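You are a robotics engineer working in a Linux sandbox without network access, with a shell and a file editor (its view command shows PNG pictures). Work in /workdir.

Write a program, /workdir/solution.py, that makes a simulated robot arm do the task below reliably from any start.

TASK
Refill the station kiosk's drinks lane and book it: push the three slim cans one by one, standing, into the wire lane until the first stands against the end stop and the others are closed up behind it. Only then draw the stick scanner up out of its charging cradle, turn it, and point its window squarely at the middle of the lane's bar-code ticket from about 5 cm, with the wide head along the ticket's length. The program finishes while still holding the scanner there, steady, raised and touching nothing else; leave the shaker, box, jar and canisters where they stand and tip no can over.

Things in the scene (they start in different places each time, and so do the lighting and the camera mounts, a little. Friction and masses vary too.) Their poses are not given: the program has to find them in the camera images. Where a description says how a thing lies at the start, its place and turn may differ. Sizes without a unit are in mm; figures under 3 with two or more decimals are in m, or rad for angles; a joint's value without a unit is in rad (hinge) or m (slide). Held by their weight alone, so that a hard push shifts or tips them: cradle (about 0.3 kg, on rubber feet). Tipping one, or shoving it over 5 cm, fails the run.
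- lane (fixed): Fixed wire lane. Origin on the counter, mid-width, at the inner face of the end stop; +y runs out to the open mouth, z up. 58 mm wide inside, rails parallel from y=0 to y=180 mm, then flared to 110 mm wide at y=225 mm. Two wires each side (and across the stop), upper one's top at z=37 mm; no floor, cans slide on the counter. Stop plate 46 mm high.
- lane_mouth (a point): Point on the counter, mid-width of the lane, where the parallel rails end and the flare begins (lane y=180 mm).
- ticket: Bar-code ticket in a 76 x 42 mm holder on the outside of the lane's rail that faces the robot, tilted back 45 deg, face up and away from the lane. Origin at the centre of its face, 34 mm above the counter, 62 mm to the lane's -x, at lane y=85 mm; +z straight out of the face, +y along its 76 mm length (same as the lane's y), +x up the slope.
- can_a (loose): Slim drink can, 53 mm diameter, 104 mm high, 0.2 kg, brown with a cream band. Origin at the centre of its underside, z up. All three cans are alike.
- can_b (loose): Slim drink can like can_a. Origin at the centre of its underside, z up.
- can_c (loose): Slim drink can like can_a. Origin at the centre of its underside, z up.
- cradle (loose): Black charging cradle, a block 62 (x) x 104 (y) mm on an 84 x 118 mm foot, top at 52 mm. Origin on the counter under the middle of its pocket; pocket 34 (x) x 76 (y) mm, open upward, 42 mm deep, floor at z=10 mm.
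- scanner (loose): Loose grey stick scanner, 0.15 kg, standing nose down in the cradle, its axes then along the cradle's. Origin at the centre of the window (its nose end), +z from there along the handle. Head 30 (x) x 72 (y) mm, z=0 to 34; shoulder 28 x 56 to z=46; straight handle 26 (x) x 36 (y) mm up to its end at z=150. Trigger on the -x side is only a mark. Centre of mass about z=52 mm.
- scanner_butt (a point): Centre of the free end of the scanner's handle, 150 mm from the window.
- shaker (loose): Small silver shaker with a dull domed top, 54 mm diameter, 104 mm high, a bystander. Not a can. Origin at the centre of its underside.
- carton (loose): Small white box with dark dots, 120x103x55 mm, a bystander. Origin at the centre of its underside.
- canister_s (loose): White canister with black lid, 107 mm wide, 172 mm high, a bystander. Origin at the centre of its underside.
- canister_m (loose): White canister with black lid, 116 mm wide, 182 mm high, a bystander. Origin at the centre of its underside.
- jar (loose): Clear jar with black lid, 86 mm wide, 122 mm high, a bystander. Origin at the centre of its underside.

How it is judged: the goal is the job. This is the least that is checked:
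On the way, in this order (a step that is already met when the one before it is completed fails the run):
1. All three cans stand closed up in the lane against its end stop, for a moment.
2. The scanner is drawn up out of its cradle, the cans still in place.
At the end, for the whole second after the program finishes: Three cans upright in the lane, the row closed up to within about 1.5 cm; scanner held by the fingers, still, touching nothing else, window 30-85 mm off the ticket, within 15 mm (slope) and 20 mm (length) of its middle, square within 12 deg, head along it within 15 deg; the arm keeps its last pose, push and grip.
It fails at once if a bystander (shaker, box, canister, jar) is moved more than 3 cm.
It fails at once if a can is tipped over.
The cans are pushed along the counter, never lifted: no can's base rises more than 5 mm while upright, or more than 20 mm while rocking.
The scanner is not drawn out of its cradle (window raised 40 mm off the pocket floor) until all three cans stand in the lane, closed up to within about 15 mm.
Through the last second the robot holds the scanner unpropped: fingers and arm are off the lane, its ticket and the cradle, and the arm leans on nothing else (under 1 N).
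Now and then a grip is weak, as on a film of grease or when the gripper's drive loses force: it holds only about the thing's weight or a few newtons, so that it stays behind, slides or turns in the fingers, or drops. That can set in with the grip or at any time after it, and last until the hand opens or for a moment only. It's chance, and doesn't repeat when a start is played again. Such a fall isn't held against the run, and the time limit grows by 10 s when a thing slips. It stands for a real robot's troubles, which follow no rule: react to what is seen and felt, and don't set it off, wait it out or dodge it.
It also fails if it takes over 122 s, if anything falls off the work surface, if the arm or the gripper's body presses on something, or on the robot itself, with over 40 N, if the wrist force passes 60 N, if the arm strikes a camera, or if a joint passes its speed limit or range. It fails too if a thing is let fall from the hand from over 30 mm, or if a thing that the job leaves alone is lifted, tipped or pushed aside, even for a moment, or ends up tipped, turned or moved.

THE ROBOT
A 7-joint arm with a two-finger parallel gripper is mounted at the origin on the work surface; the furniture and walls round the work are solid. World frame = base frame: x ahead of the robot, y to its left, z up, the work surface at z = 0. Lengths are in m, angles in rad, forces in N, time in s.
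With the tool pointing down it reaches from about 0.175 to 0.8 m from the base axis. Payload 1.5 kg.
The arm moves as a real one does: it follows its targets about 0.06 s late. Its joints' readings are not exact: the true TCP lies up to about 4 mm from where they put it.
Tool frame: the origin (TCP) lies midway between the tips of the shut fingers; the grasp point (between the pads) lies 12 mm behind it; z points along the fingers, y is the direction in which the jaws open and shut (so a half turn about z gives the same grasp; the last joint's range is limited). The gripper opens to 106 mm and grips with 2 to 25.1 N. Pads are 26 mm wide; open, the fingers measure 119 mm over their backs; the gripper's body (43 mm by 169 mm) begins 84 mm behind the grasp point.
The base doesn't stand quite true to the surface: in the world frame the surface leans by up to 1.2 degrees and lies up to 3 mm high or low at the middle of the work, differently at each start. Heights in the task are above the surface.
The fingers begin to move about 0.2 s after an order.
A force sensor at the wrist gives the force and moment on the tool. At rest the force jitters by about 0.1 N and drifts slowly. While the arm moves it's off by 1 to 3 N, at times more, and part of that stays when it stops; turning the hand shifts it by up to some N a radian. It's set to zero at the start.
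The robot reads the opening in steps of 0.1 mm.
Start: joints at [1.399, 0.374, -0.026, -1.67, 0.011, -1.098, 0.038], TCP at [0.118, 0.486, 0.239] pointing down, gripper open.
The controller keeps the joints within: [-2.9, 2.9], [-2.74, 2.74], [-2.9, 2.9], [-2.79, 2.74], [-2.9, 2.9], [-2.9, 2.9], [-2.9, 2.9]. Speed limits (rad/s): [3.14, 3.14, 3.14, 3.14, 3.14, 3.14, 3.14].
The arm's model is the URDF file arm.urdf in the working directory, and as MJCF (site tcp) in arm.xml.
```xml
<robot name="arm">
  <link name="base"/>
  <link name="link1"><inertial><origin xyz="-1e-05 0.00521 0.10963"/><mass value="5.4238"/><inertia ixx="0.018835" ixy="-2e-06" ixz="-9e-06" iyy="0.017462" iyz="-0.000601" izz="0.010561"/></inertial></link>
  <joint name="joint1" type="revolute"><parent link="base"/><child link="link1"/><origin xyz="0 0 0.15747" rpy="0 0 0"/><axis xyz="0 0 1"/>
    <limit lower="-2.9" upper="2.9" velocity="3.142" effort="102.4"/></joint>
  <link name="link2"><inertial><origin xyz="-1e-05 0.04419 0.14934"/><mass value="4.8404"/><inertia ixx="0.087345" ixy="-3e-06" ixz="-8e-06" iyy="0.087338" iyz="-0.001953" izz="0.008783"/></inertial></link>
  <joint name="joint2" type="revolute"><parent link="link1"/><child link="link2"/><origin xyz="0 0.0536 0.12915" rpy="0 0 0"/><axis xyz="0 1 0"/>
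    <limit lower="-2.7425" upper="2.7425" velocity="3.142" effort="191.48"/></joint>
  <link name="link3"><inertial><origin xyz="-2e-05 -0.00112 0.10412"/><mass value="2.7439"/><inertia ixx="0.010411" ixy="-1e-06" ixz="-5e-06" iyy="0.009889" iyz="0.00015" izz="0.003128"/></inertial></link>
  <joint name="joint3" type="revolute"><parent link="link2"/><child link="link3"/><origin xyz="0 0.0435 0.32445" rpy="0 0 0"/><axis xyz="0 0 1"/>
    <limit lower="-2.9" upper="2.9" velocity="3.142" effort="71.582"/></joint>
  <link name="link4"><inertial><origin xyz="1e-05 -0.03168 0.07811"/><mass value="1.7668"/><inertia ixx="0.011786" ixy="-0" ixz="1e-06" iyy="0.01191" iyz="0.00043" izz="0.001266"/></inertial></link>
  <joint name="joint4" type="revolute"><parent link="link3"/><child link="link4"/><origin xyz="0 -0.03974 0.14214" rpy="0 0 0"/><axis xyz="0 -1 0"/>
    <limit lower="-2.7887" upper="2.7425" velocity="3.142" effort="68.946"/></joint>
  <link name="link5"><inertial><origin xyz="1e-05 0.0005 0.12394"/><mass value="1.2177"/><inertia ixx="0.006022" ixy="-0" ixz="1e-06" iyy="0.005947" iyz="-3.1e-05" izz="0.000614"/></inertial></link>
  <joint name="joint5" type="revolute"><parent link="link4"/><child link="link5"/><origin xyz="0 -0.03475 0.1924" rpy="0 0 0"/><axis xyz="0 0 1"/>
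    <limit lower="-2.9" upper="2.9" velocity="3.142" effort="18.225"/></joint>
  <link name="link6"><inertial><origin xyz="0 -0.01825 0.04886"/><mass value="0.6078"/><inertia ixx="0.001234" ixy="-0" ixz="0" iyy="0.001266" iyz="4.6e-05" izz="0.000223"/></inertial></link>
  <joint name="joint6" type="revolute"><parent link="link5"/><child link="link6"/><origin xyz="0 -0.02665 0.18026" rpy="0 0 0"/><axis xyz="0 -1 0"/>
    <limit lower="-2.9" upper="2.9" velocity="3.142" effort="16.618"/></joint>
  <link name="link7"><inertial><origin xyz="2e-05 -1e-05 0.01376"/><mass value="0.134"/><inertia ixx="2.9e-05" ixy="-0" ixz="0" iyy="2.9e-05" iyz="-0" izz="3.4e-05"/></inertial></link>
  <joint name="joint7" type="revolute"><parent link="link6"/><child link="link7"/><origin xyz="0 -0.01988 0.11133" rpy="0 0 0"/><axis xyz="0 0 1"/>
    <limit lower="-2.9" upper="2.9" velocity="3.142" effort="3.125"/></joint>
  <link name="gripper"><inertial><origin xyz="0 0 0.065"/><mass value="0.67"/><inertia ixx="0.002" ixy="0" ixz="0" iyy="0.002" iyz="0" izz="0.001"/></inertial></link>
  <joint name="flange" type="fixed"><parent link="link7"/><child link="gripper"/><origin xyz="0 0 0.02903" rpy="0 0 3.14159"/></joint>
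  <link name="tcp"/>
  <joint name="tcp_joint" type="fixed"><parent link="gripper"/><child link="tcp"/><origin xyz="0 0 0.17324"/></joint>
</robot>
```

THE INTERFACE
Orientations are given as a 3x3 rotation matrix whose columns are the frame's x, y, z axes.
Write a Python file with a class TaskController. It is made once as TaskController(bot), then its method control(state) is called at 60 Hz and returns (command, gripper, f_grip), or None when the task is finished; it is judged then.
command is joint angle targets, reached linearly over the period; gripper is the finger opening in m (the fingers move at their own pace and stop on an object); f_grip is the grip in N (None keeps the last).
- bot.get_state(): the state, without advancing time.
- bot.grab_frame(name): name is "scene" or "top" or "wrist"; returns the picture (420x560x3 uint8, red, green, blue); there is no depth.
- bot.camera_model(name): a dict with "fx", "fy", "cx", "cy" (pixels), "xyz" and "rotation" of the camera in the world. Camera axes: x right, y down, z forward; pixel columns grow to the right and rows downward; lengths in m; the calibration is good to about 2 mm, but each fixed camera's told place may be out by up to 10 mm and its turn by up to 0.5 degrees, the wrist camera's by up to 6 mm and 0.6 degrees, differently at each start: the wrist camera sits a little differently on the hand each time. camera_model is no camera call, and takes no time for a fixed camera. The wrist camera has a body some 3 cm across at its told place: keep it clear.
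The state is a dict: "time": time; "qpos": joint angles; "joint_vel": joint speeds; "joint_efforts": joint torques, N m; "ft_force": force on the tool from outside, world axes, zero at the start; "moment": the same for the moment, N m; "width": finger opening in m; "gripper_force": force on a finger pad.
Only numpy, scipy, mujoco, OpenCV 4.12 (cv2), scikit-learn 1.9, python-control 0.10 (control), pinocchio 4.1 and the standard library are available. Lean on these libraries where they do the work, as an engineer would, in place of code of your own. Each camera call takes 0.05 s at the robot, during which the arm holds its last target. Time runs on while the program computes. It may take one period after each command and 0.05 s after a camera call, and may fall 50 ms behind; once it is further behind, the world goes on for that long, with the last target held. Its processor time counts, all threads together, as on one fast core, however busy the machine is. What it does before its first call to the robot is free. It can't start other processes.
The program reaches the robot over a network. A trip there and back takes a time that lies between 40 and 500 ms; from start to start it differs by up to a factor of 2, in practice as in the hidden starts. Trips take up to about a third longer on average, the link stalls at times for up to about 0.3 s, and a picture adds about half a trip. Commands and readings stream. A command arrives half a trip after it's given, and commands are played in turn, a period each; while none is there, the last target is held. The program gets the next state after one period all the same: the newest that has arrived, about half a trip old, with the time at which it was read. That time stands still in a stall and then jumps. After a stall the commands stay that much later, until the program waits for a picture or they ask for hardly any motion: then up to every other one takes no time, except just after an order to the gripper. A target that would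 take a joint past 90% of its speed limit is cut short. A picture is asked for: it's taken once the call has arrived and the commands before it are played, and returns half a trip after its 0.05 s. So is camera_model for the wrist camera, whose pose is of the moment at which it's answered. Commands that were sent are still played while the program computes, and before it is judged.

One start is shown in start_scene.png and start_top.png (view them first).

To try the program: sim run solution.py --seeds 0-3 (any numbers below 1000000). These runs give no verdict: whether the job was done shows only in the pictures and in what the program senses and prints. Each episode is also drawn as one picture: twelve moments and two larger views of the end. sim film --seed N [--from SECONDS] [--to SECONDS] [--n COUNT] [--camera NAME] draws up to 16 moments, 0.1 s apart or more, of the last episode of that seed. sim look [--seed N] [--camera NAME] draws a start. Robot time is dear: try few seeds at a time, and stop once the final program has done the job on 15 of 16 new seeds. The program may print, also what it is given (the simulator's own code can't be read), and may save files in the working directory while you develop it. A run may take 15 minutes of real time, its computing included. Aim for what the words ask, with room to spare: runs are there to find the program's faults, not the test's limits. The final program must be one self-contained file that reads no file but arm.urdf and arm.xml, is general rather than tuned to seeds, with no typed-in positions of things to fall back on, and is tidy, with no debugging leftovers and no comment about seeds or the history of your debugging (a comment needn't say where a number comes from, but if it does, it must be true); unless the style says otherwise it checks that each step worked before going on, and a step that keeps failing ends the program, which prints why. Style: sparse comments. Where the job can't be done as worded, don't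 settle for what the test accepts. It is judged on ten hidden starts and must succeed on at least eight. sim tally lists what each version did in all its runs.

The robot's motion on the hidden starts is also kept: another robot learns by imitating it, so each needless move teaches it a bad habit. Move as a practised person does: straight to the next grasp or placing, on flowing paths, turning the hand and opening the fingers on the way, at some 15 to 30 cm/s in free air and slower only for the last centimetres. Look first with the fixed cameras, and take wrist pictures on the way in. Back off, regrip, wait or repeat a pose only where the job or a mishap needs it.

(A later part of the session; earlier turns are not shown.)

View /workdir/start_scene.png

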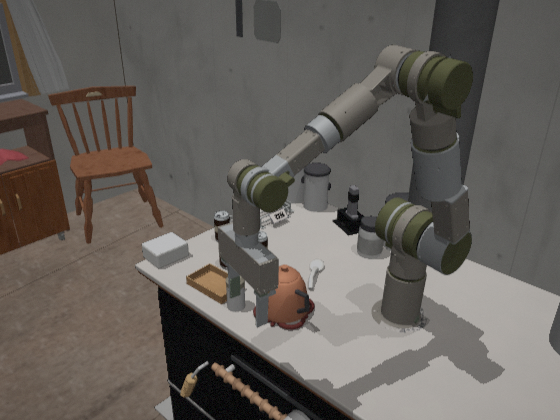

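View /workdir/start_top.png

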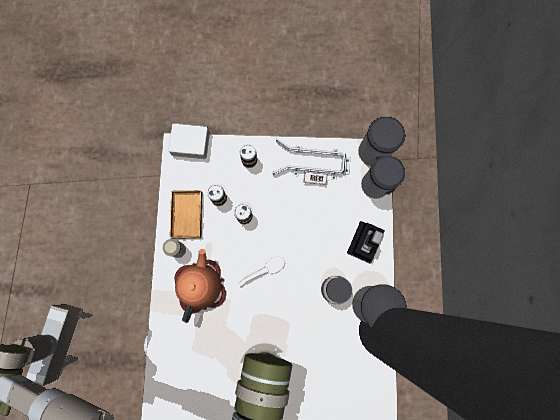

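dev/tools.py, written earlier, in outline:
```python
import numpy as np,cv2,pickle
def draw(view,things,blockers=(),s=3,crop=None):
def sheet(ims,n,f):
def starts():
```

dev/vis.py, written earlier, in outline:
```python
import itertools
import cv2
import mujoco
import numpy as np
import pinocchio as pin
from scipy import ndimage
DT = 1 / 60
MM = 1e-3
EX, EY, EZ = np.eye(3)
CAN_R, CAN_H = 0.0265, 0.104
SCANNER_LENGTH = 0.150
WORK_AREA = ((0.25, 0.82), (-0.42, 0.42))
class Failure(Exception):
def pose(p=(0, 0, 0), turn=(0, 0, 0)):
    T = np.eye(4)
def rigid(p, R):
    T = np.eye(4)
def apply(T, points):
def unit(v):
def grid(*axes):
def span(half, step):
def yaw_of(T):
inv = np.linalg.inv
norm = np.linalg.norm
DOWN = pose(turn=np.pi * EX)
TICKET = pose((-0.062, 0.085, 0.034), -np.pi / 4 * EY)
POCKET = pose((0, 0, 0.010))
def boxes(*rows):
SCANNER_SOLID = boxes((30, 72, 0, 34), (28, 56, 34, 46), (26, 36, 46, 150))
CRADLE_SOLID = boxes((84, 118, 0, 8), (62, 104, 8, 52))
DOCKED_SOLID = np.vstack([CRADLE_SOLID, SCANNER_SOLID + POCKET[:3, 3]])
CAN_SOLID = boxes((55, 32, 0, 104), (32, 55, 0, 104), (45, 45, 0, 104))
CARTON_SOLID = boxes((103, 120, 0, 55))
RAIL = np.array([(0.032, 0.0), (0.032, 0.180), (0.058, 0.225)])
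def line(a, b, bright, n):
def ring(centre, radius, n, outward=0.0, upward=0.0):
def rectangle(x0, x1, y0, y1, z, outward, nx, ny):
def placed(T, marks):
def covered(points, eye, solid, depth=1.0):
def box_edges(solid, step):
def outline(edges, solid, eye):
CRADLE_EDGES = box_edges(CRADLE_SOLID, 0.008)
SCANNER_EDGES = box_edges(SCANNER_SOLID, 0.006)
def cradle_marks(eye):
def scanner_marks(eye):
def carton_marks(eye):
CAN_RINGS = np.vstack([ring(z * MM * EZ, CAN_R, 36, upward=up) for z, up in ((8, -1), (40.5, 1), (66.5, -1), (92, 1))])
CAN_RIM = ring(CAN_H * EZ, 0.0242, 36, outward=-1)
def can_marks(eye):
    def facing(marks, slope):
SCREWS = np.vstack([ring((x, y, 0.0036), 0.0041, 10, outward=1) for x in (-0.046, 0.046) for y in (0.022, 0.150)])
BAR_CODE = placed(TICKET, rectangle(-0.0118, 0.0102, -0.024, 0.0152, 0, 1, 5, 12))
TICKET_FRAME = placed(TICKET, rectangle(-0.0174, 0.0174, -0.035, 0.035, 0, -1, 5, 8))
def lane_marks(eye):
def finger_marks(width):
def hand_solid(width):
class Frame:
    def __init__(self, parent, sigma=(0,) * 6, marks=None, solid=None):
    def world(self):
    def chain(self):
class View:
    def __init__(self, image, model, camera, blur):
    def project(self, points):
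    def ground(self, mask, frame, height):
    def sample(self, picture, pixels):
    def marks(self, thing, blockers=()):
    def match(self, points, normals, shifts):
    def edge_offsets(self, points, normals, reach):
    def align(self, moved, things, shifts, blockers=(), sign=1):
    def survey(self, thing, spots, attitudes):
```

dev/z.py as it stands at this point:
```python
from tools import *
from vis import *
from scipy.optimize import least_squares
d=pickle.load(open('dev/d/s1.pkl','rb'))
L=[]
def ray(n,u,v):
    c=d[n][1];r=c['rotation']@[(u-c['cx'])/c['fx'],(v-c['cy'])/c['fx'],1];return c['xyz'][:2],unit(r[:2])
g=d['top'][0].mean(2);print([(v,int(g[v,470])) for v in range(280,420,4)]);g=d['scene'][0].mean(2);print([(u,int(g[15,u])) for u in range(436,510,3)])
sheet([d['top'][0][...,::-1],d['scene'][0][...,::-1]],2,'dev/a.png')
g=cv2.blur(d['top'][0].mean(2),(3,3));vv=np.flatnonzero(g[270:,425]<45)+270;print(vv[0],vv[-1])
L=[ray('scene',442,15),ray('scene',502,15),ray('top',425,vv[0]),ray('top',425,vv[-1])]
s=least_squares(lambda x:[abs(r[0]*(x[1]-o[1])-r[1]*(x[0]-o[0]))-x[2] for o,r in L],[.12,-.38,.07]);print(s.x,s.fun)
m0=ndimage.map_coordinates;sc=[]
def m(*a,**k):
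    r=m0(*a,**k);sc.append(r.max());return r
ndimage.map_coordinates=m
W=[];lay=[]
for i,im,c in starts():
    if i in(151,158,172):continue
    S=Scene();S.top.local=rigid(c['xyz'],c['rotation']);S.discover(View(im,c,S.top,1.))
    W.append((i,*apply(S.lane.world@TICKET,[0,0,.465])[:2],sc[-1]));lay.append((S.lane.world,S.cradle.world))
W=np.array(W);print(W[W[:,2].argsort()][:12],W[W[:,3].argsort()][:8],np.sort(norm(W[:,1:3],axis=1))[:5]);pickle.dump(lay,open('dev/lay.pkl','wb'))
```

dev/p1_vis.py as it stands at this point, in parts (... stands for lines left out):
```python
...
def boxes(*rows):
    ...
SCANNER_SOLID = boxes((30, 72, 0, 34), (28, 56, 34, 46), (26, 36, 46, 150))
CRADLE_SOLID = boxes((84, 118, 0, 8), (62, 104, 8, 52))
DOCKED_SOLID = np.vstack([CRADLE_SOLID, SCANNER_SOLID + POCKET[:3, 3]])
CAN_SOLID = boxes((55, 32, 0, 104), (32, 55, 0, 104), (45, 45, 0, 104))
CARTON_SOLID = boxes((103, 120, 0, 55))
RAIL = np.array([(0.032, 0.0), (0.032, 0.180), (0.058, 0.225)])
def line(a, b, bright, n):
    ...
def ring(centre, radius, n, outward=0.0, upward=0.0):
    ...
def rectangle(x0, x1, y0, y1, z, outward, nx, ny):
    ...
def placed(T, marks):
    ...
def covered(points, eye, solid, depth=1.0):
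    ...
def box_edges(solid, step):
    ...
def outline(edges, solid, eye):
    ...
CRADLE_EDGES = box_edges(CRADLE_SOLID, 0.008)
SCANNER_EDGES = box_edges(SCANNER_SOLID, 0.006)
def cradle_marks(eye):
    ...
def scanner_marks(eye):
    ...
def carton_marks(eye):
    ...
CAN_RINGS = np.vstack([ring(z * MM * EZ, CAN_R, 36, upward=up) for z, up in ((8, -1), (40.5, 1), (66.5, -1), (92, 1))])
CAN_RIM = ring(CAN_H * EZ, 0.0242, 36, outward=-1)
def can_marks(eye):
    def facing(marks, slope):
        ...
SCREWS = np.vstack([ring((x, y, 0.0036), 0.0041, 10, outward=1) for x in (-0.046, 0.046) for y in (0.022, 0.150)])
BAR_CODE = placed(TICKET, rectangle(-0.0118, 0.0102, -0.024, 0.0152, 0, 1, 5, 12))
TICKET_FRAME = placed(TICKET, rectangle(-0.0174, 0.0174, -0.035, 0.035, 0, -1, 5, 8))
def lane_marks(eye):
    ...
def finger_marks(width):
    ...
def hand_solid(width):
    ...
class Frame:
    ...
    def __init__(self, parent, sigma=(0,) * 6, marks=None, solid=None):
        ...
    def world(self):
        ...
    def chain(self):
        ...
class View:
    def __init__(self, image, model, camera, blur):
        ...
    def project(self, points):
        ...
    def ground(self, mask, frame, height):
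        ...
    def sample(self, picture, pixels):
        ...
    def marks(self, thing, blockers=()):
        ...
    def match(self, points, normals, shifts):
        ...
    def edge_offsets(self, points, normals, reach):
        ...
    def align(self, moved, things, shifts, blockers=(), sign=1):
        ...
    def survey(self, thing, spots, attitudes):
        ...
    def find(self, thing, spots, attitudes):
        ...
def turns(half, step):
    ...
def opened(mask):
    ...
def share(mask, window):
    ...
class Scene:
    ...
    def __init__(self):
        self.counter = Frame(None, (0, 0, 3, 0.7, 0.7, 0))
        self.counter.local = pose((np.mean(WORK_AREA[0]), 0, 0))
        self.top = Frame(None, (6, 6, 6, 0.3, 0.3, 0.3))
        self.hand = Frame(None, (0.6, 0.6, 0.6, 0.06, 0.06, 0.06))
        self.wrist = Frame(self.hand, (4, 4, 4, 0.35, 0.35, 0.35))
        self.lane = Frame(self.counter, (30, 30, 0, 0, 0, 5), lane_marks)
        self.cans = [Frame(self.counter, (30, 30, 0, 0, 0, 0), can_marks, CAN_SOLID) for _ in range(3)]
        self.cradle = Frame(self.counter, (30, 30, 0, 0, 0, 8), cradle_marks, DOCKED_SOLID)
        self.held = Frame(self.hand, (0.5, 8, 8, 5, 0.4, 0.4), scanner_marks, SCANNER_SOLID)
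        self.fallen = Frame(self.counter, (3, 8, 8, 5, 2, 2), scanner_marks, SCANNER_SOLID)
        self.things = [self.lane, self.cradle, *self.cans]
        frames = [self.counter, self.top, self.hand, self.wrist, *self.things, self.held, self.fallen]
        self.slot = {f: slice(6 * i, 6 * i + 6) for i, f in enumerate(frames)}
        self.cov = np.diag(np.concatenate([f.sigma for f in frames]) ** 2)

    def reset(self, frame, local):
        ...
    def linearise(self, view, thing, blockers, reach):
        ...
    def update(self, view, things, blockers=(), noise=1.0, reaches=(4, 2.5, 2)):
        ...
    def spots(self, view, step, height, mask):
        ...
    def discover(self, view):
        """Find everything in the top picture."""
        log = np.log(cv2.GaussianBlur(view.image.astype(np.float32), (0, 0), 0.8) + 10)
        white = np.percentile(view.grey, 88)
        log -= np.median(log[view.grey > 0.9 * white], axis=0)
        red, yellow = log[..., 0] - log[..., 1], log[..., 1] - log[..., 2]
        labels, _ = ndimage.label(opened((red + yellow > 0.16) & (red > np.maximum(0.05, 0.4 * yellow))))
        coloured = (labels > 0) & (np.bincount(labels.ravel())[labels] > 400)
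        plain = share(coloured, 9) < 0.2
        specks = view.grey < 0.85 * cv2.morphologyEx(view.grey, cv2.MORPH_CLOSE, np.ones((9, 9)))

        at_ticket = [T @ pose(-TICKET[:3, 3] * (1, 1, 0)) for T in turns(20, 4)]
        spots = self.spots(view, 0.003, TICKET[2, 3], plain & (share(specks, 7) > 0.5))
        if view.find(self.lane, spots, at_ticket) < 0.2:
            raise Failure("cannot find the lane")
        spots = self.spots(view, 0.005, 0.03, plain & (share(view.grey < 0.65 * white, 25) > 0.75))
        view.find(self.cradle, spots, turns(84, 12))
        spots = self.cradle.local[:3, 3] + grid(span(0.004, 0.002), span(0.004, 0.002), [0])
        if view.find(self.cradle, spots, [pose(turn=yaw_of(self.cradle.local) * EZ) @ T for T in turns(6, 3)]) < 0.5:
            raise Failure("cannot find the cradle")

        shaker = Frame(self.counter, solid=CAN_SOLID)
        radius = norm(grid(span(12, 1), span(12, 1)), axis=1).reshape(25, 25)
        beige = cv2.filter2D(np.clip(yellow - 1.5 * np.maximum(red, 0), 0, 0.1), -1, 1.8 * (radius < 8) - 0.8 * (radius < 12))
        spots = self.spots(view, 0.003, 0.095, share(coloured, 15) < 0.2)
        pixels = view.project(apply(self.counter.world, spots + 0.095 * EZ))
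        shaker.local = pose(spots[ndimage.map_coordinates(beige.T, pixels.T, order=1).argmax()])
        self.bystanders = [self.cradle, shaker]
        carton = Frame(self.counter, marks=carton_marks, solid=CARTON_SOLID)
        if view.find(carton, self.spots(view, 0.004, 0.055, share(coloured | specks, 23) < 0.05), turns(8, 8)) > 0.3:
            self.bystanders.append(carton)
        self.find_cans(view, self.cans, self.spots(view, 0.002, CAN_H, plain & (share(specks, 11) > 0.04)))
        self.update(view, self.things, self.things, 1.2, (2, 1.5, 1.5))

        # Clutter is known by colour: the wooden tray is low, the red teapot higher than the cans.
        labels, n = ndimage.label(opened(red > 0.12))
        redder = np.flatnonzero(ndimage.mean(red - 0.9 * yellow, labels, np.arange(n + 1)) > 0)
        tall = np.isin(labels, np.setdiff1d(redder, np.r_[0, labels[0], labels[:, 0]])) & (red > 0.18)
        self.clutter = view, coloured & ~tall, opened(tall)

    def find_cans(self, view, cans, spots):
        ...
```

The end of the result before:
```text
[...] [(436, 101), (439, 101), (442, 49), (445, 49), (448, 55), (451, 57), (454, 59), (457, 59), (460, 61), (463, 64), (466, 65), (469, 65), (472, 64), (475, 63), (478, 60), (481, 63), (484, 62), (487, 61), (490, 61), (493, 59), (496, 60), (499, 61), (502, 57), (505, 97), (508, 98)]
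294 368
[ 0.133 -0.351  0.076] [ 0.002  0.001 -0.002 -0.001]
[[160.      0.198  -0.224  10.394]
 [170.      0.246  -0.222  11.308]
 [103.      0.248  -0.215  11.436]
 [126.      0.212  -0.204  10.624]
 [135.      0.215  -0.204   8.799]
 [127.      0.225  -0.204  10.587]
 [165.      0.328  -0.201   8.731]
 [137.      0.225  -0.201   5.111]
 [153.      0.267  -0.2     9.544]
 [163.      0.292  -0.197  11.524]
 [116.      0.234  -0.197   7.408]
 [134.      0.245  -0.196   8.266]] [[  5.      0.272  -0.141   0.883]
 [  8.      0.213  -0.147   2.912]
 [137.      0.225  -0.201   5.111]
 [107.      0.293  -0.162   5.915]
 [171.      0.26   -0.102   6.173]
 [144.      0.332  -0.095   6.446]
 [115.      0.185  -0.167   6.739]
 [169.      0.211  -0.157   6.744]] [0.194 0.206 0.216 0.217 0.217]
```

```bash
cd /workdir; python - <<'E'
s=open('dev/p1_vis.py').read()
s=s.replace('''        pixels = view.project(apply(self.counter.world, spots + 0.095 * EZ))
        shaker.local = pose(spots[ndimage.map_coordinates(beige.T, pixels.T, order=1).argmax()])
        self.bystanders = [self.cradle, shaker]
''','''        scores = ndimage.map_coordinates(beige.T, view.project(apply(self.counter.world, spots + 0.095 * EZ)).T, order=1)
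        shaker.local = pose(spots[scores.argmax()])
        self.bystanders = [self.cradle, shaker] if scores.max() > 4 else [self.cradle]
''')
s=s.replace("        self.held = Frame(self.hand, (0.5, 8, 8, 5, 0.4, 0.4), scanner_marks, SCANNER_SOLID)\n",
"        self.slip = Frame(self.hand, (5, 0.7, 5, 1, 3, 1))\n        self.held = Frame(self.slip, marks=scanner_marks, solid=SCANNER_SOLID)\n")
s=s.replace("*self.things, self.held, self.fallen]","*self.things, self.slip, self.held, self.fallen]")
open('dev/p1_vis.py','w').write(s)
E
cat > dev/p4_task.py <<'E'
# ---- The job

HOVER = 0.135
PUSH_SPEED = 0.11
READING_DISTANCE = 0.052
WRIST_SWING = 0.14
TRIES = 4


def raised(place, height):
    return np.r_[place[:2], place[2] + height, place[3:]]


class TaskController:
    def __init__(self, bot):
        self.bot, self.arm, self.scene = bot, Arm(), Scene()
        self.state = bot.get_state()
        self.q = np.array(self.state["qpos"])
        self.place = hand_place(self.arm.forward(self.q))
        self.opening, self.grip = self.state["width"], 25.0
        self.forces = [self.state["ft_force"]]
        self.job = self.run()

    def control(self, state):
        if state["time"] > self.state["time"]:
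            self.forces = self.forces[-29:] + [state["ft_force"]]
        self.state = state
        try:
            next(self.job)
        except StopIteration:
            return None
        except Failure as reason:
            print("Stopped:", reason)
            return None
        return self.q, self.opening, self.grip

    def run(self):
        scene, bot = self.scene, self.bot
        self.lens = bot.camera_model("wrist")
        scene.wrist.local = inv(self.arm.forward(bot.get_state()["qpos"])) @ rigid(self.lens["xyz"], self.lens["rotation"])
        top = bot.camera_model("top")
        scene.top.local = rigid(top["xyz"], top["rotation"])
        scene.discover(View(bot.grab_frame("top"), top, scene.top, 1.0))
        yield from self.fill_lane()
        yield from self.scan_ticket()
        print("Done: lane filled, scanner on the ticket")

    def force(self):
        return np.mean(self.forces[-3:], axis=0)

    def wait(self, seconds):
        for _ in range(round(seconds / DT)):
            yield

    def move(self, waypoints, limit=15.0, abort=lambda: False):
        """Follow the waypoints; False if cut short by a force over the limit or by `abort`."""
        rest = self.force()
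        for self.q in self.arm.trajectory(self.q, *rounded(self.place, waypoints)):
            yield
            bumped = norm(self.force() - rest) > limit
            if bumped or abort():
                if bumped:
                    for self.q in np.linspace(self.q, self.state["qpos"], 10):
                        yield
                self.place = hand_place(self.arm.forward(self.q))
                return False
        self.place = waypoints[-1][0]
        return True

    def travel(self, waypoints):
        if not (yield from self.move(waypoints)):
            raise Failure("the hand ran into something")

    def look(self):
        yield from self.wait(0.07)
        image = self.bot.grab_frame("wrist")
        self.state = self.bot.get_state()
        hand, width = self.scene.hand, self.state["width"]
        self.scene.reset(hand, self.arm.forward(self.state["qpos"]))
        hand.marks, hand.solid = lambda eye: finger_marks(width), hand_solid(width)
        return View(image, self.lens, self.scene.wrist, 1.5)

    def overview(self):
        return hand_place(self.scene.lane.world @ pose((-0.10, 0.27, 0.245), -0.13 * EY) @ DOWN)

    def calibrate(self, view):
        """Place the wrist camera by the fingers it sees, then the things by the wrist camera."""
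        scene = self.scene
        blockers = [scene.hand, *scene.things]
        view.align(scene.wrist, [scene.hand], grid(*[span(0.007, 0.001)] * 3), sign=-1)
        fingers, = scene.update(view, [scene.hand])
        before = scene.counter.local
        view.align(scene.counter, scene.things, grid(span(0.028, 0.002), span(0.028, 0.002), span(0.006, 0.006)), blockers)
        scene.top.local = scene.counter.local @ inv(before) @ scene.top.local
        fit = scene.update(view, scene.things, blockers, 1.0, (5, 3.5, 2.5, 2))
        if min(fingers, fit[0]) < 0.4:
            raise Failure("the wrist picture does not agree with the top picture")

    def pusher(self, spot, heading, height, turned):
        """The hand's place when it has a can at this spot of the lane frame in its notch."""
        lane = self.scene.lane.world
        T = lane @ pose((*spot, height), heading * EZ) @ pose(-NOTCH * EX, -PUSH_LEAN * EY) @ pose(turn=turned * EZ) @ DOWN
        return hand_place(T, yaw_of(lane) + heading + turned)

    def fill_lane(self):
        scene = self.scene
        plan = plan_pushes(scene, scene.cans)
        self.opening = PUSH_WIDTH
        yield from self.travel([(self.overview(), FREE_SPEED, 0)])
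        self.calibrate((yield from self.look()))
        self.way_out, row, misses = [], [], 0
        while plan:
            can, shape = plan.pop(0)
            if (yield from self.push(can, shape, row)):
                row.append(can)
                continue
            misses += 1
            if misses == TRIES:
                raise Failure("a can will not go into the lane")
            yield from self.travel(self.way_out + [(self.overview(), FREE_SPEED, 0)])
            self.way_out = []
            view = yield from self.look()
            left = [c for c in scene.cans if c not in row]
            scene.find_cans(view, [can], scene.spots(view, 0.002, 0.05, np.ones_like(view.grey)))
            scene.update(view, left, [scene.hand, *scene.things])
            plan = plan_pushes(scene, left)

    def push(self, can, shape, row):
        """Push a can into the lane, where it moves the row on; True if it is then seen to be there."""
        scene = self.scene
        last = len(row) == len(scene.cans) - 1
        start = (inv(scene.lane.local) @ can.local)[:2, 3]
        (track,), (heading,), (height,) = push_curves(start, shape[None], 40)
        turned = np.pi * backhand(heading, scene.lane)
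        run_up = RUN_UP * np.array([np.cos(heading[0]), np.sin(heading[0])])
        behind = self.pusher(start - run_up, heading[0], height[0], turned)
        above = self.pusher(start - run_up, heading[0], HOVER, turned)
        # Turning the hand a little early keeps the can in the notch through bends.
        along = np.r_[0, np.cumsum(norm(np.diff(track, axis=0), axis=1))]
        heading = np.interp(along + np.minimum(along, LEAD), along, heading)
        speed = np.interp(along, (0.002, 0.015), (0.05, PUSH_SPEED))
        depth = SEATED + 0.002 if last else PARKED

        def in_lane(y, z=PUSH_HEIGHT):
            return self.pusher((0, y), -np.pi / 2, z, turned)

        path = self.way_out + [(above, FREE_SPEED, 0.025), (behind, 0.18, 0.005)]
        path += [(self.pusher(*step, turned), v, 0) for *step, v in zip(track, heading, height, speed)]
        arrived = yield from self.move(path + [(in_lane(depth), 0.08, 0)])
        if arrived and last:
            arrived = not (yield from self.move([(in_lane(SEATED - 0.007), 0.005, 0)], limit=4.0))
            depth = SEATED
        back = np.r_[apply(hand_pose(self.place), -0.006 * np.cos(turned) * EX), self.place[3:]]
        self.way_out = [(raised(back, 0.002), 0.08, 0.004), (raised(back, HOVER - PUSH_HEIGHT), 0.22, 0.025)]
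        if not arrived:
            return False
        view = yield from self.look()
        for i, other in enumerate([can] + row[::-1]):
            scene.reset(other, scene.lane.local @ pose((depth - 2 * CAN_R * i) * EY))
        score = view.align(can, [can], grid(span(0.005, 0.0004), span(0.005, 0.0004), span(0.003, 0.001)), [scene.hand])
        print('score', score, (inv(scene.lane.local) @ can.local)[:3, 3] - depth * EY)
        return True

    def aim_pose(self, distance):
        return self.scene.lane.world @ TICKET @ pose(distance * EZ)

    def upright_grip(self):
        """The hand in the scanner's frame, slanted if the wrist would else swing far to the side when aiming."""
        wrist = apply(self.aim_pose(READING_DISTANCE), 0.42 * EZ)[1]
        slant = np.clip((wrist - np.clip(wrist, -WRIST_SWING, WRIST_SWING)) / 0.29, -0.3, 0.3)
        return pose(0.128 * EZ, slant * EX) @ pose(-0.024 * EZ, -np.pi / 2 * EZ) @ DOWN

    def docked_pose(self):
        T = self.scene.cradle.world @ POCKET
        return T if T[0, 1] < 0 else T @ pose(turn=np.pi * EZ)

    def close(self, width):
        self.opening = 0.0
        steady = 0
        for _ in range(round(1.8 / DT)):
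            yield
            steady = steady + 1 if abs(self.state["width"] - width) < 0.003 and self.state["gripper_force"] > 1 else 0
            if steady > 4:
                return True
        return False

    def scan_ticket(self):
        scene = self.scene
        grip = self.upright_grip()
        self.way_out[-1] = (raised(self.way_out[-1][0], 0.03), 0.25, 0.055)
        yield from self.travel(self.way_out + [(raised(hand_place(self.docked_pose() @ grip), 0.085), FREE_SPEED, 0)])
        self.opening = 0.05
        view = yield from self.look()
        view.align(scene.cradle, [scene.cradle], grid(span(0.008, 0.001), span(0.008, 0.001), [0]), [scene.hand])
        scene.update(view, [scene.cradle], [scene.hand])
        at = hand_place(self.docked_pose() @ grip)
        yield from self.travel([(at, 0.18, 0)])
        yield from self.close(0.026)
        scene.held.local = inv(grip)
        yield from self.look()
        yield from self.travel([(raised(at, 0.13), 0.18, 0.04), (hand_place(self.aim_pose(0.1) @ grip), FREE_SPEED, 0)])
        yield from self.look()
        yield from self.travel([(hand_place(self.aim_pose(READING_DISTANCE) @ grip), 0.1, 0)])
        yield from self.look()
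E
cat > dev/p5_log.py <<'E'


import pickle, hashlib
np.set_printoptions(precision=4, suppress=True, linewidth=160)
_Base = TaskController
_upd = Scene.update
def _u(self, view, things, *a, **k):
    p = self.lane.world @ [0, .18, 0, 1]
    r = _upd(self, view, things, *a, **k)
    print('  fit', np.round(r, 2), 'mouth moved', ((self.lane.world @ [0, .18, 0, 1] - p)[:3] * 1e3).round(1)); return r
Scene.update = _u
class _Bot:
    def __init__(s, b): s.b = b; s.top = None; s.get_state = b.get_state; s.camera_model = b.camera_model
    def grab_frame(s, n):
        im = s.b.grab_frame(n)
        if n == 'top' and s.top is None: s.top = im, s.b.camera_model(n)
        return im
class TaskController(_Base):
    def __init__(s, bot):
        s.log = []; s.pics = []; super().__init__(_Bot(bot))
    def look(s):
        v = yield from super().look()
        s.pics.append((v.image, s.state, s.lens, [f.local.copy() for f in s.scene.slot])); print('look %.1f' % s.state['time'], s.force().round(1), s.state['width'], s.state['gripper_force']); return v
    def control(s, st):
        try: r = super().control(st)
        except Exception:
            import traceback; print(traceback.format_exc()); r = None
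        s.log.append((s.q, st, s.opening))
        if r is None:
            h = hashlib.md5(s.bot.top[0].tobytes()).hexdigest()[:6]; print('ID', h)
            pickle.dump(dict(top=s.bot.top, log=s.log, pics=s.pics), open(f'dev/d/r_{h}.pkl', 'wb'))
        return r
E
cat > dev/go.sh <<'E'
cd /workdir; cat dev/p[0-4]_*.py > solution.py; cp solution.py dev/vis.py; cat solution.py dev/p5_log.py $2 > dev/logged.py
[ -z "$1" ] && exit
sim run dev/logged.py --seeds $1 | tee dev/last.txt
awk '/^seed .*:.*\(/{s=$2;sub(":","",s)} /ID /{system("mv dev/d/r_"$2".pkl dev/d/run"s".pkl")}' dev/last.txt
E
bash dev/go.sh 0-0
```

```text
seed 0: ran (33.33 s, 0.47 s of it while the program computed)
  peaks (forces smoothed over 0.04 s; joint_speed as a share of its limit): {'wrist_N': 6.36, 'joint_speed': 0.59}
  printed:
      fit [0.96 1.   0.98 0.92 0.94] mouth moved [ 0.7  0.9 -0.8]
    look 4.3 [ 5.  -5.4  1. ] 0.03297 0.0
      fit [0.97] mouth moved [0. 0. 0.]
      fit [0.89 0.88 0.8  1.   0.96] mouth moved [ 3.  -0.2  5.1]
    look 9.1 [ -1.3 -10.1  -0.5] 0.03297 0.0
    score 0.8163674 [-0.0002 -0.0002  0.001 ]
    look 14.6 [-1.7 -8.3 -0.3] 0.03297 0.0
    score 0.84588665 [ 0.0002  0.0002 -0.    ]
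    look 22.4 [-1.  -3.3  2.3] 0.03297 1.7230097352876328
    score 0.78168535 [-0.0001 -0.0006  0.002 ]
    look 25.1 [ 2.6 -5.2  0. ] 0.0378 0.0
      fit [0.91] mouth moved [-0.1  0.3 -0.5]
    look 27.3 [ 3.8 -5.3 -1.6] 0.025935 24.846830405294895
    look 30.5 [-0.4 -8.5 -1.1] 0.025935 24.857877641916275
    look 31.9 [-1.6 -9.3 -1.5] 0.025935 24.857701510190964
    Done: lane filled, scanner on the ticket
    ID d93e51
seed 0 drawn, picture: /workdir/pics/film_19_0.png
1 run
```

```bash
cd /workdir; cat > dev/show.py <<'E'
import sys
from tools import *
from vis import *
d=pickle.load(open(f'dev/d/run{sys.argv[1]}.pkl','rb'));o=[]
for im,st,lens,loc in d['pics']:
    S=Scene()
    for f,l in zip(S.slot,loc):f.local=l
    w=st['width'];S.hand.marks=lambda e:finger_marks(w);S.hand.solid=hand_solid(w)
    th=[S.hand,*S.things]+([S.held] if st['gripper_force']>3 or abs(w-.026)<.001 else [])
    a=draw(View(im,lens,S.wrist,1.5),th,th,1.2);cv2.putText(a,'%.1f'%st['time'],(5,20),0,.7,(0,255,255),2);o.append(a)
sheet(o[int(sys.argv[2]) if len(sys.argv)>2 else 0:][:12],3,'dev/a.png')
A=Arm();L=d['log'];t=np.array([l[1]['time'] for l in L]);F=np.array([l[1]['ft_force'] for l in L]);P=np.array([A.forward(l[1]['qpos'])[:3,3] for l in L])
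Q=np.array([A.forward(l[0])[:3,3] for l in L]);V=np.r_[0,norm(np.diff(Q,axis=0),axis=1)*60]
im=np.full((900,1900,3),255,'uint8');k=1880/t[-1]
for s in range(int(t[-1])+1):im[:,int(s*k)]=220;cv2.putText(im,str(s),(int(s*k),12),0,.4,(0,0,0))
im[::50]=220
def pl(y,c):cv2.polylines(im,[np.c_[t*k,y].astype('i')],False,c)
for i,c in enumerate([(0,0,255),(0,160,0),(255,0,0)]):pl(200-F[:,i]*10,c)
pl(650-P[:,2]*1000,(0,0,0));pl(850-V*500,(255,0,255));pl(850-np.array([l[1]['width'] for l in L])*2000,(0,140,255));pl(850-np.array([l[1]['gripper_force'] for l in L])*5,(140,140,0))
cv2.imwrite('dev/b.png',im)
E
python dev/show.py 0
```

View /workdir/dev/a.png

View /workdir/dev/b.png

View /workdir/pics/film_19_0.png

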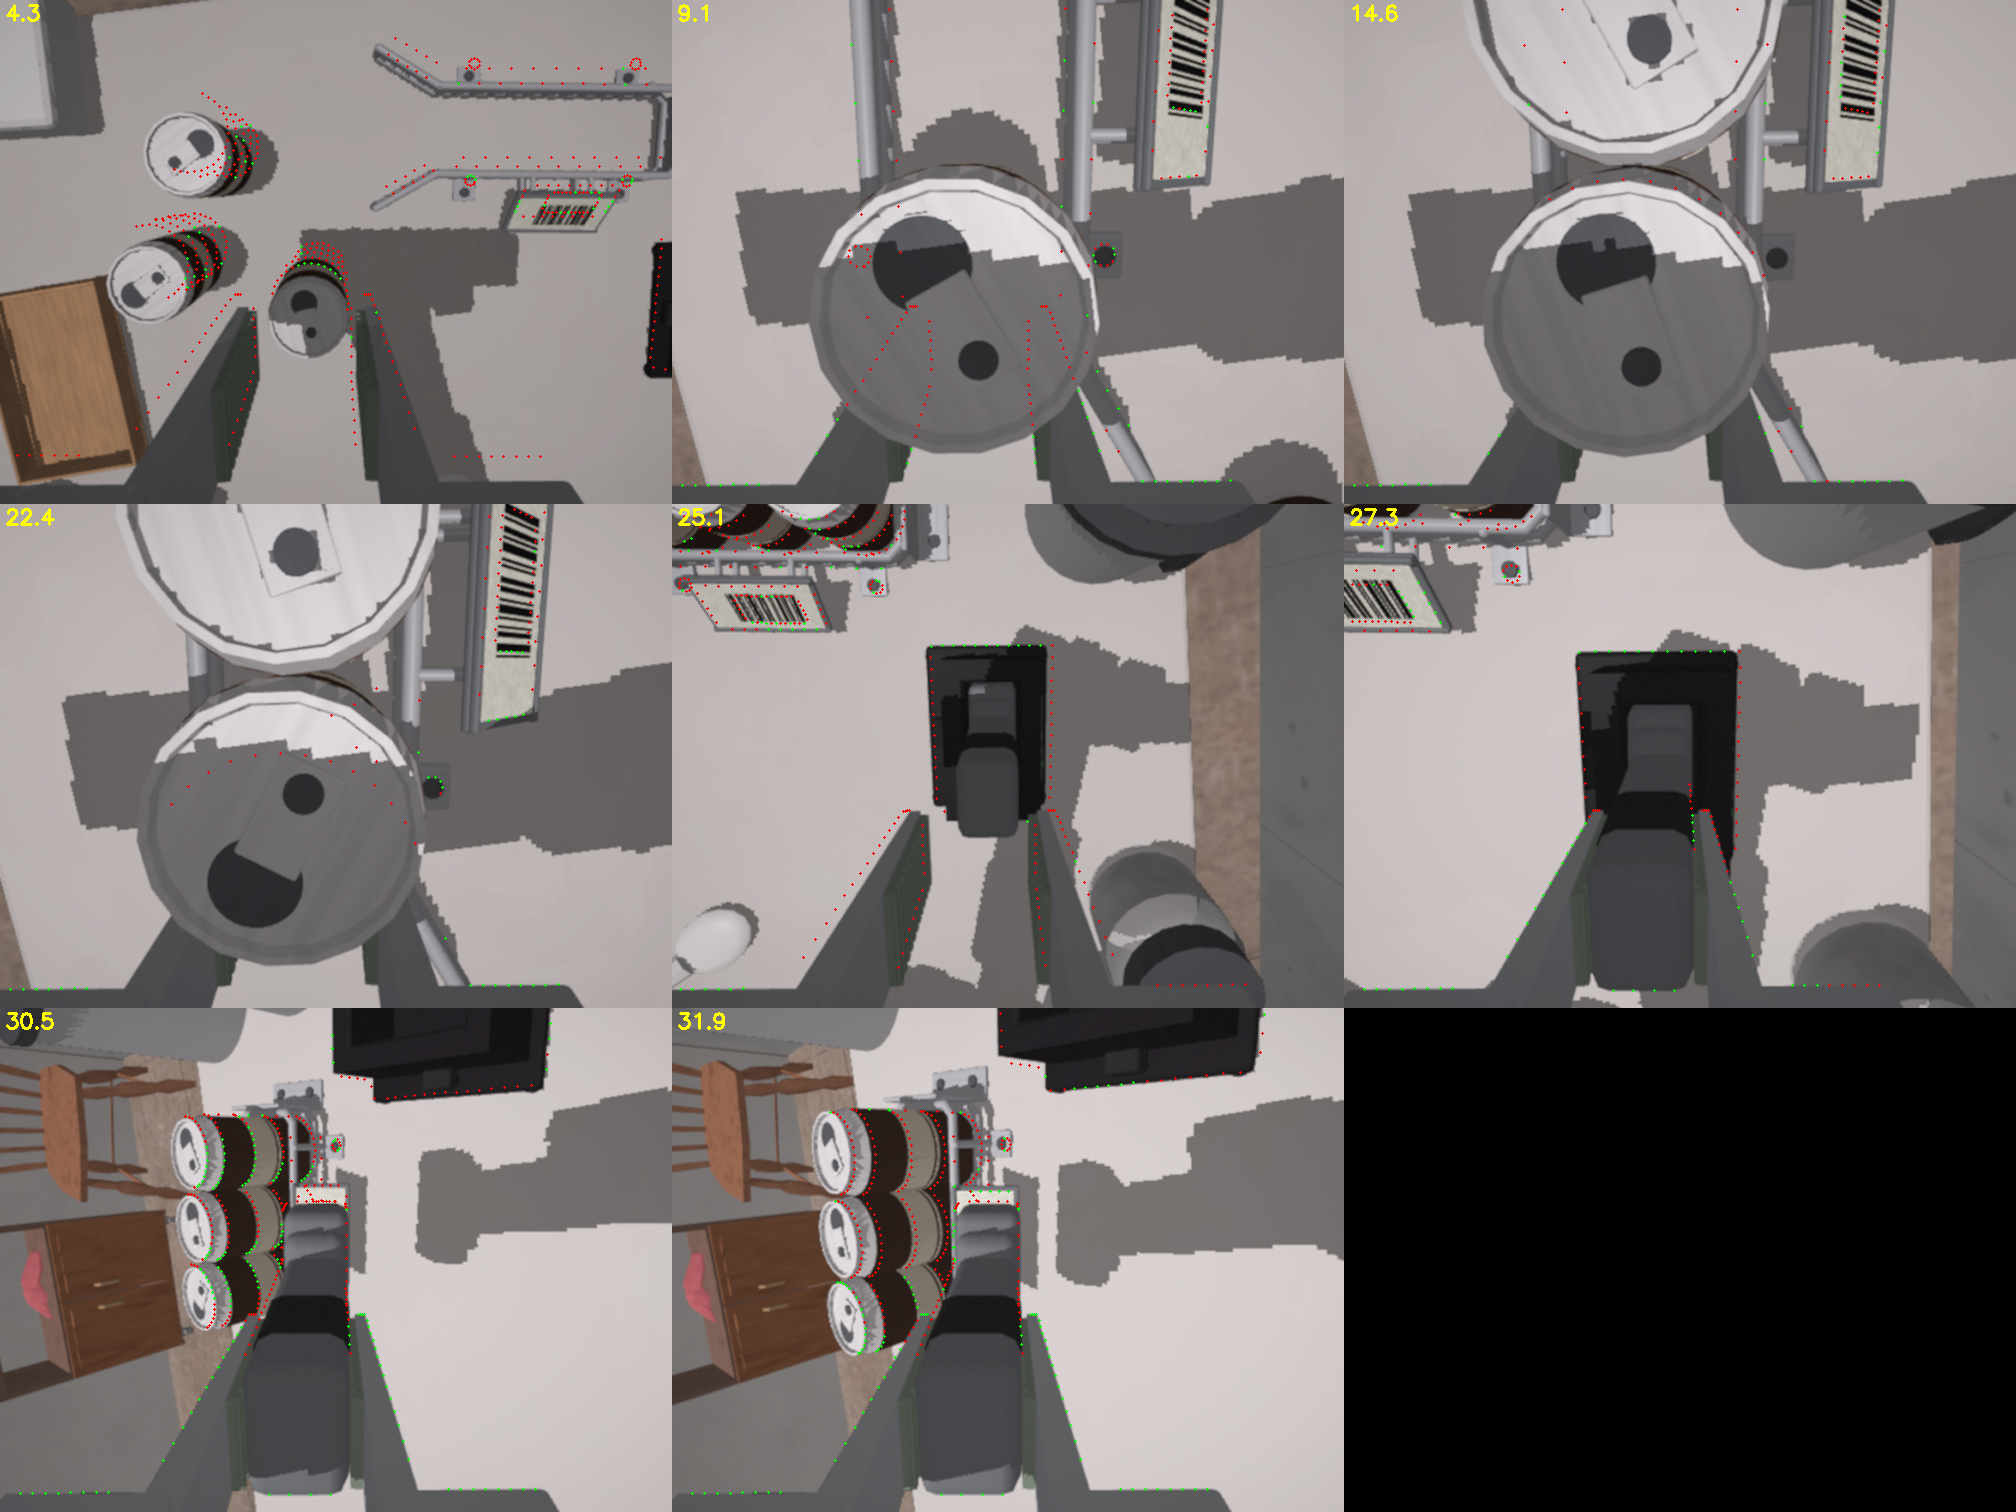

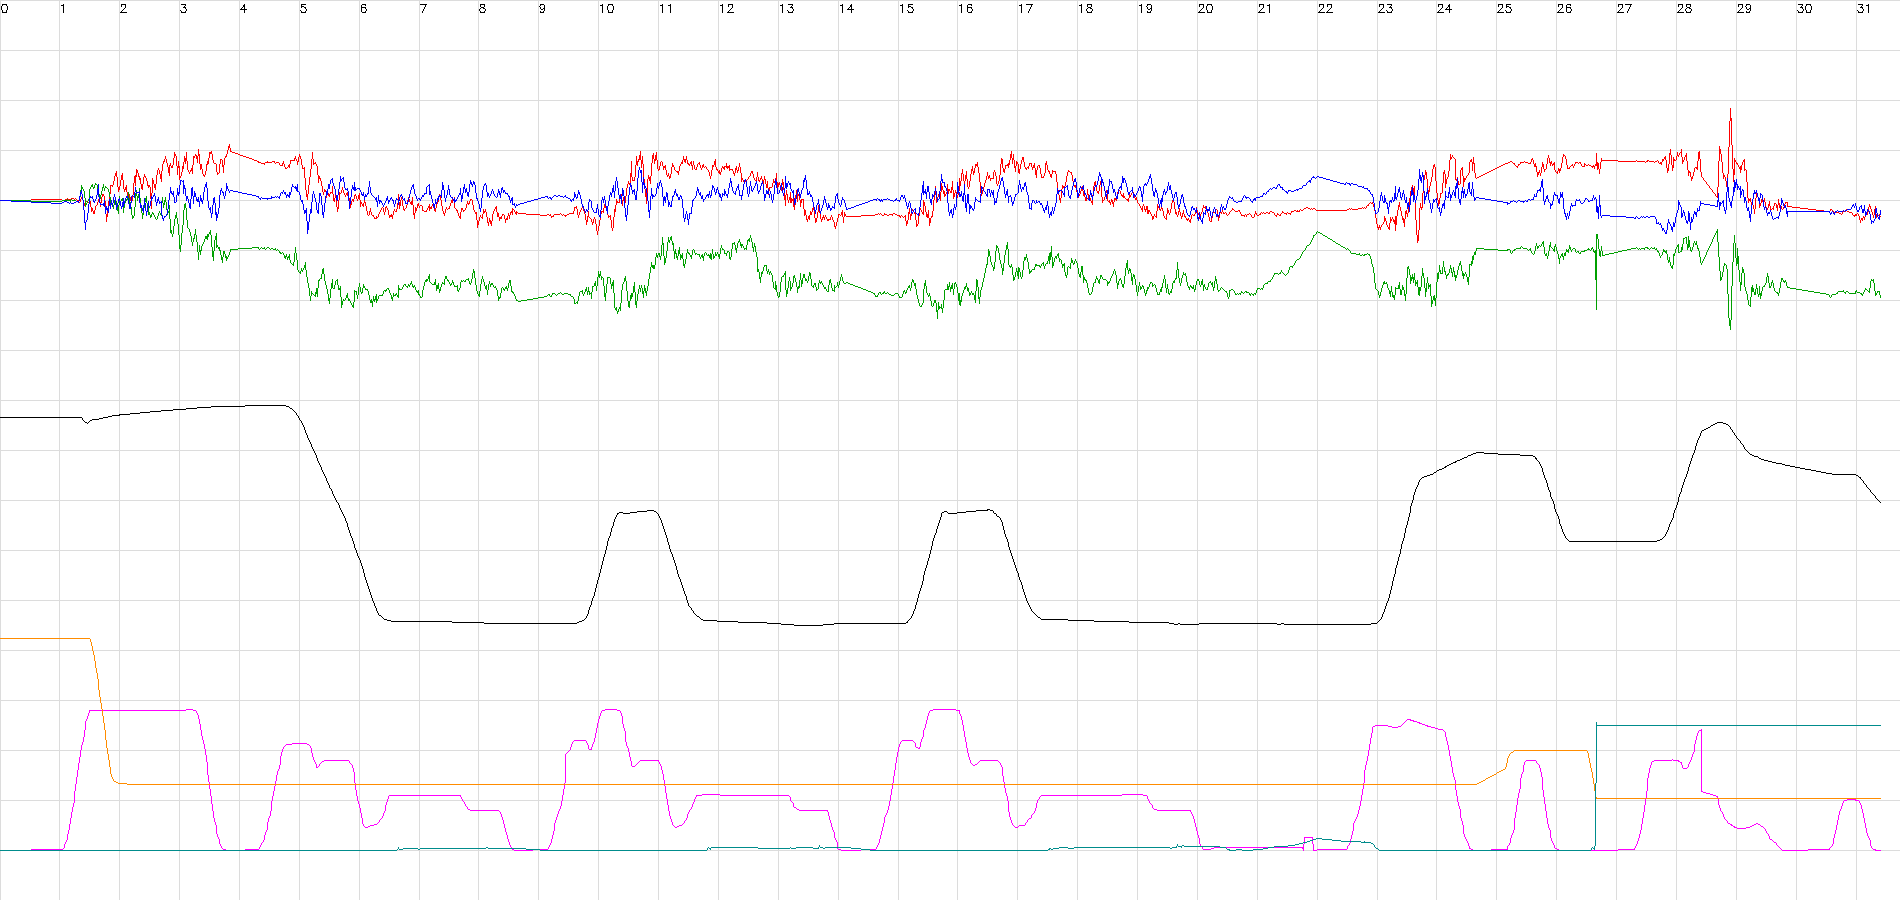

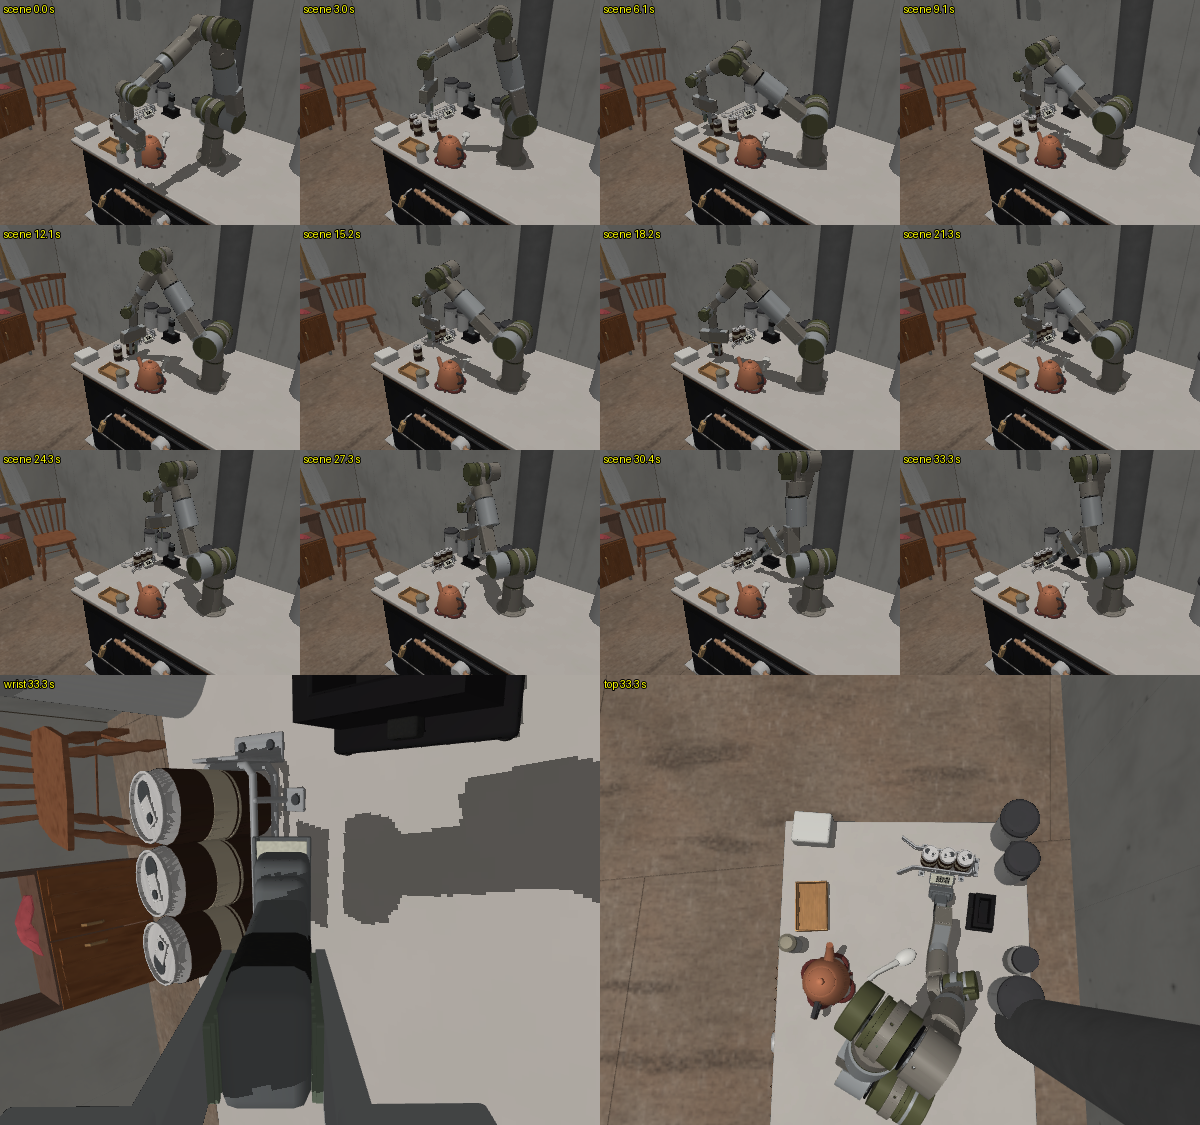

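```bash
cd /workdir; cat > dev/z.py <<'E'
from tools import *
from vis import *
d=pickle.load(open('dev/d/run0.pkl','rb'));o=[]
for im,st,lens,loc in d['pics'][5:8]:
    S=Scene()
    for f,l in zip(S.slot,loc):f.local=l
    v=View(im,lens,S.wrist,1.5)
    Z,X=np.meshgrid(np.arange(-.01,.17,.0002),np.arange(-.03,.03,.0002),indexing='ij')
    Y=np.where(Z>.046,-.018,np.where(Z>.034,-.028,-.036))
    a=v.sample(im,v.project(apply(S.held.world,np.stack([X,Y,Z],-1))))[:900,:300,::-1];a=(255*(a/255.)**.5).astype('uint8').copy();a[::50,::3]=(255,0,0);a[::3,::50]=(255,0,0);o.append(a)
o.append(cv2.resize((255*(im[120:420,120:380,::-1]/255.)**.5).astype('uint8'),None,fx=3,fy=3,interpolation=cv2.INTER_CUBIC))
cv2.imwrite('dev/a.png',np.hstack(o))
L=d['log'];print([round(l[1]['gripper_force'],2) for l in L if 19<l[1]['time']<23][::4])
print([l[1]['moment'].round(2).tolist() for l in L if 26<l[1]['time']][::12])
E
python dev/z.py
```

View /workdir/dev/a.png

```text
[0.44, 0.43, 0.43, 0.43, 0.43, 0.43, 0.42, 0.4, 0.39, 0.43, 0.77, 0.86, 0.64, 0.63, 0.63, 0.66, 0.69, 0.69, 0.69, 0.69, 0.64, 0.49, 0.16, 0.0, 0.0, 0.01, 0.0, 0.0, 0.0, 0.03, 0.14, 0.22, 0.37, 0.51, 0.63, 0.71, 0.66, 0.67, 0.91, 1.06, 1.22, 1.41, 1.68, 1.93, 2.18, 1.78, 1.68, 1.62, 1.63, 1.58, 1.6, 1.42, 1.08]
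[[-0.17, -0.13, -0.05], [-0.17, -0.11, -0.06], [-0.18, -0.11, -0.05], [-0.29, -0.11, -0.04], [-0.19, -0.13, -0.05], [-0.18, -0.13, -0.06], [-0.25, -0.16, -0.05], [-0.24, -0.12, -0.05], [-0.17, -0.15, -0.05], [-0.19, -0.13, -0.05], [-0.26, -0.13, -0.04], [-0.08, 0.19, -0.08], [-0.82, -0.57, -0.23], [-0.19, 0.31, -0.19], [-0.14, 0.48, -0.23], [-0.14, 0.54, -0.25], [-0.14, 0.6, -0.28], [-0.07, 0.67, -0.29], [-0.08, 0.68, -0.28], [-0.09, 0.67, -0.29], [-0.08, 0.67, -0.27], [-0.09, 0.68, -0.27]]
```

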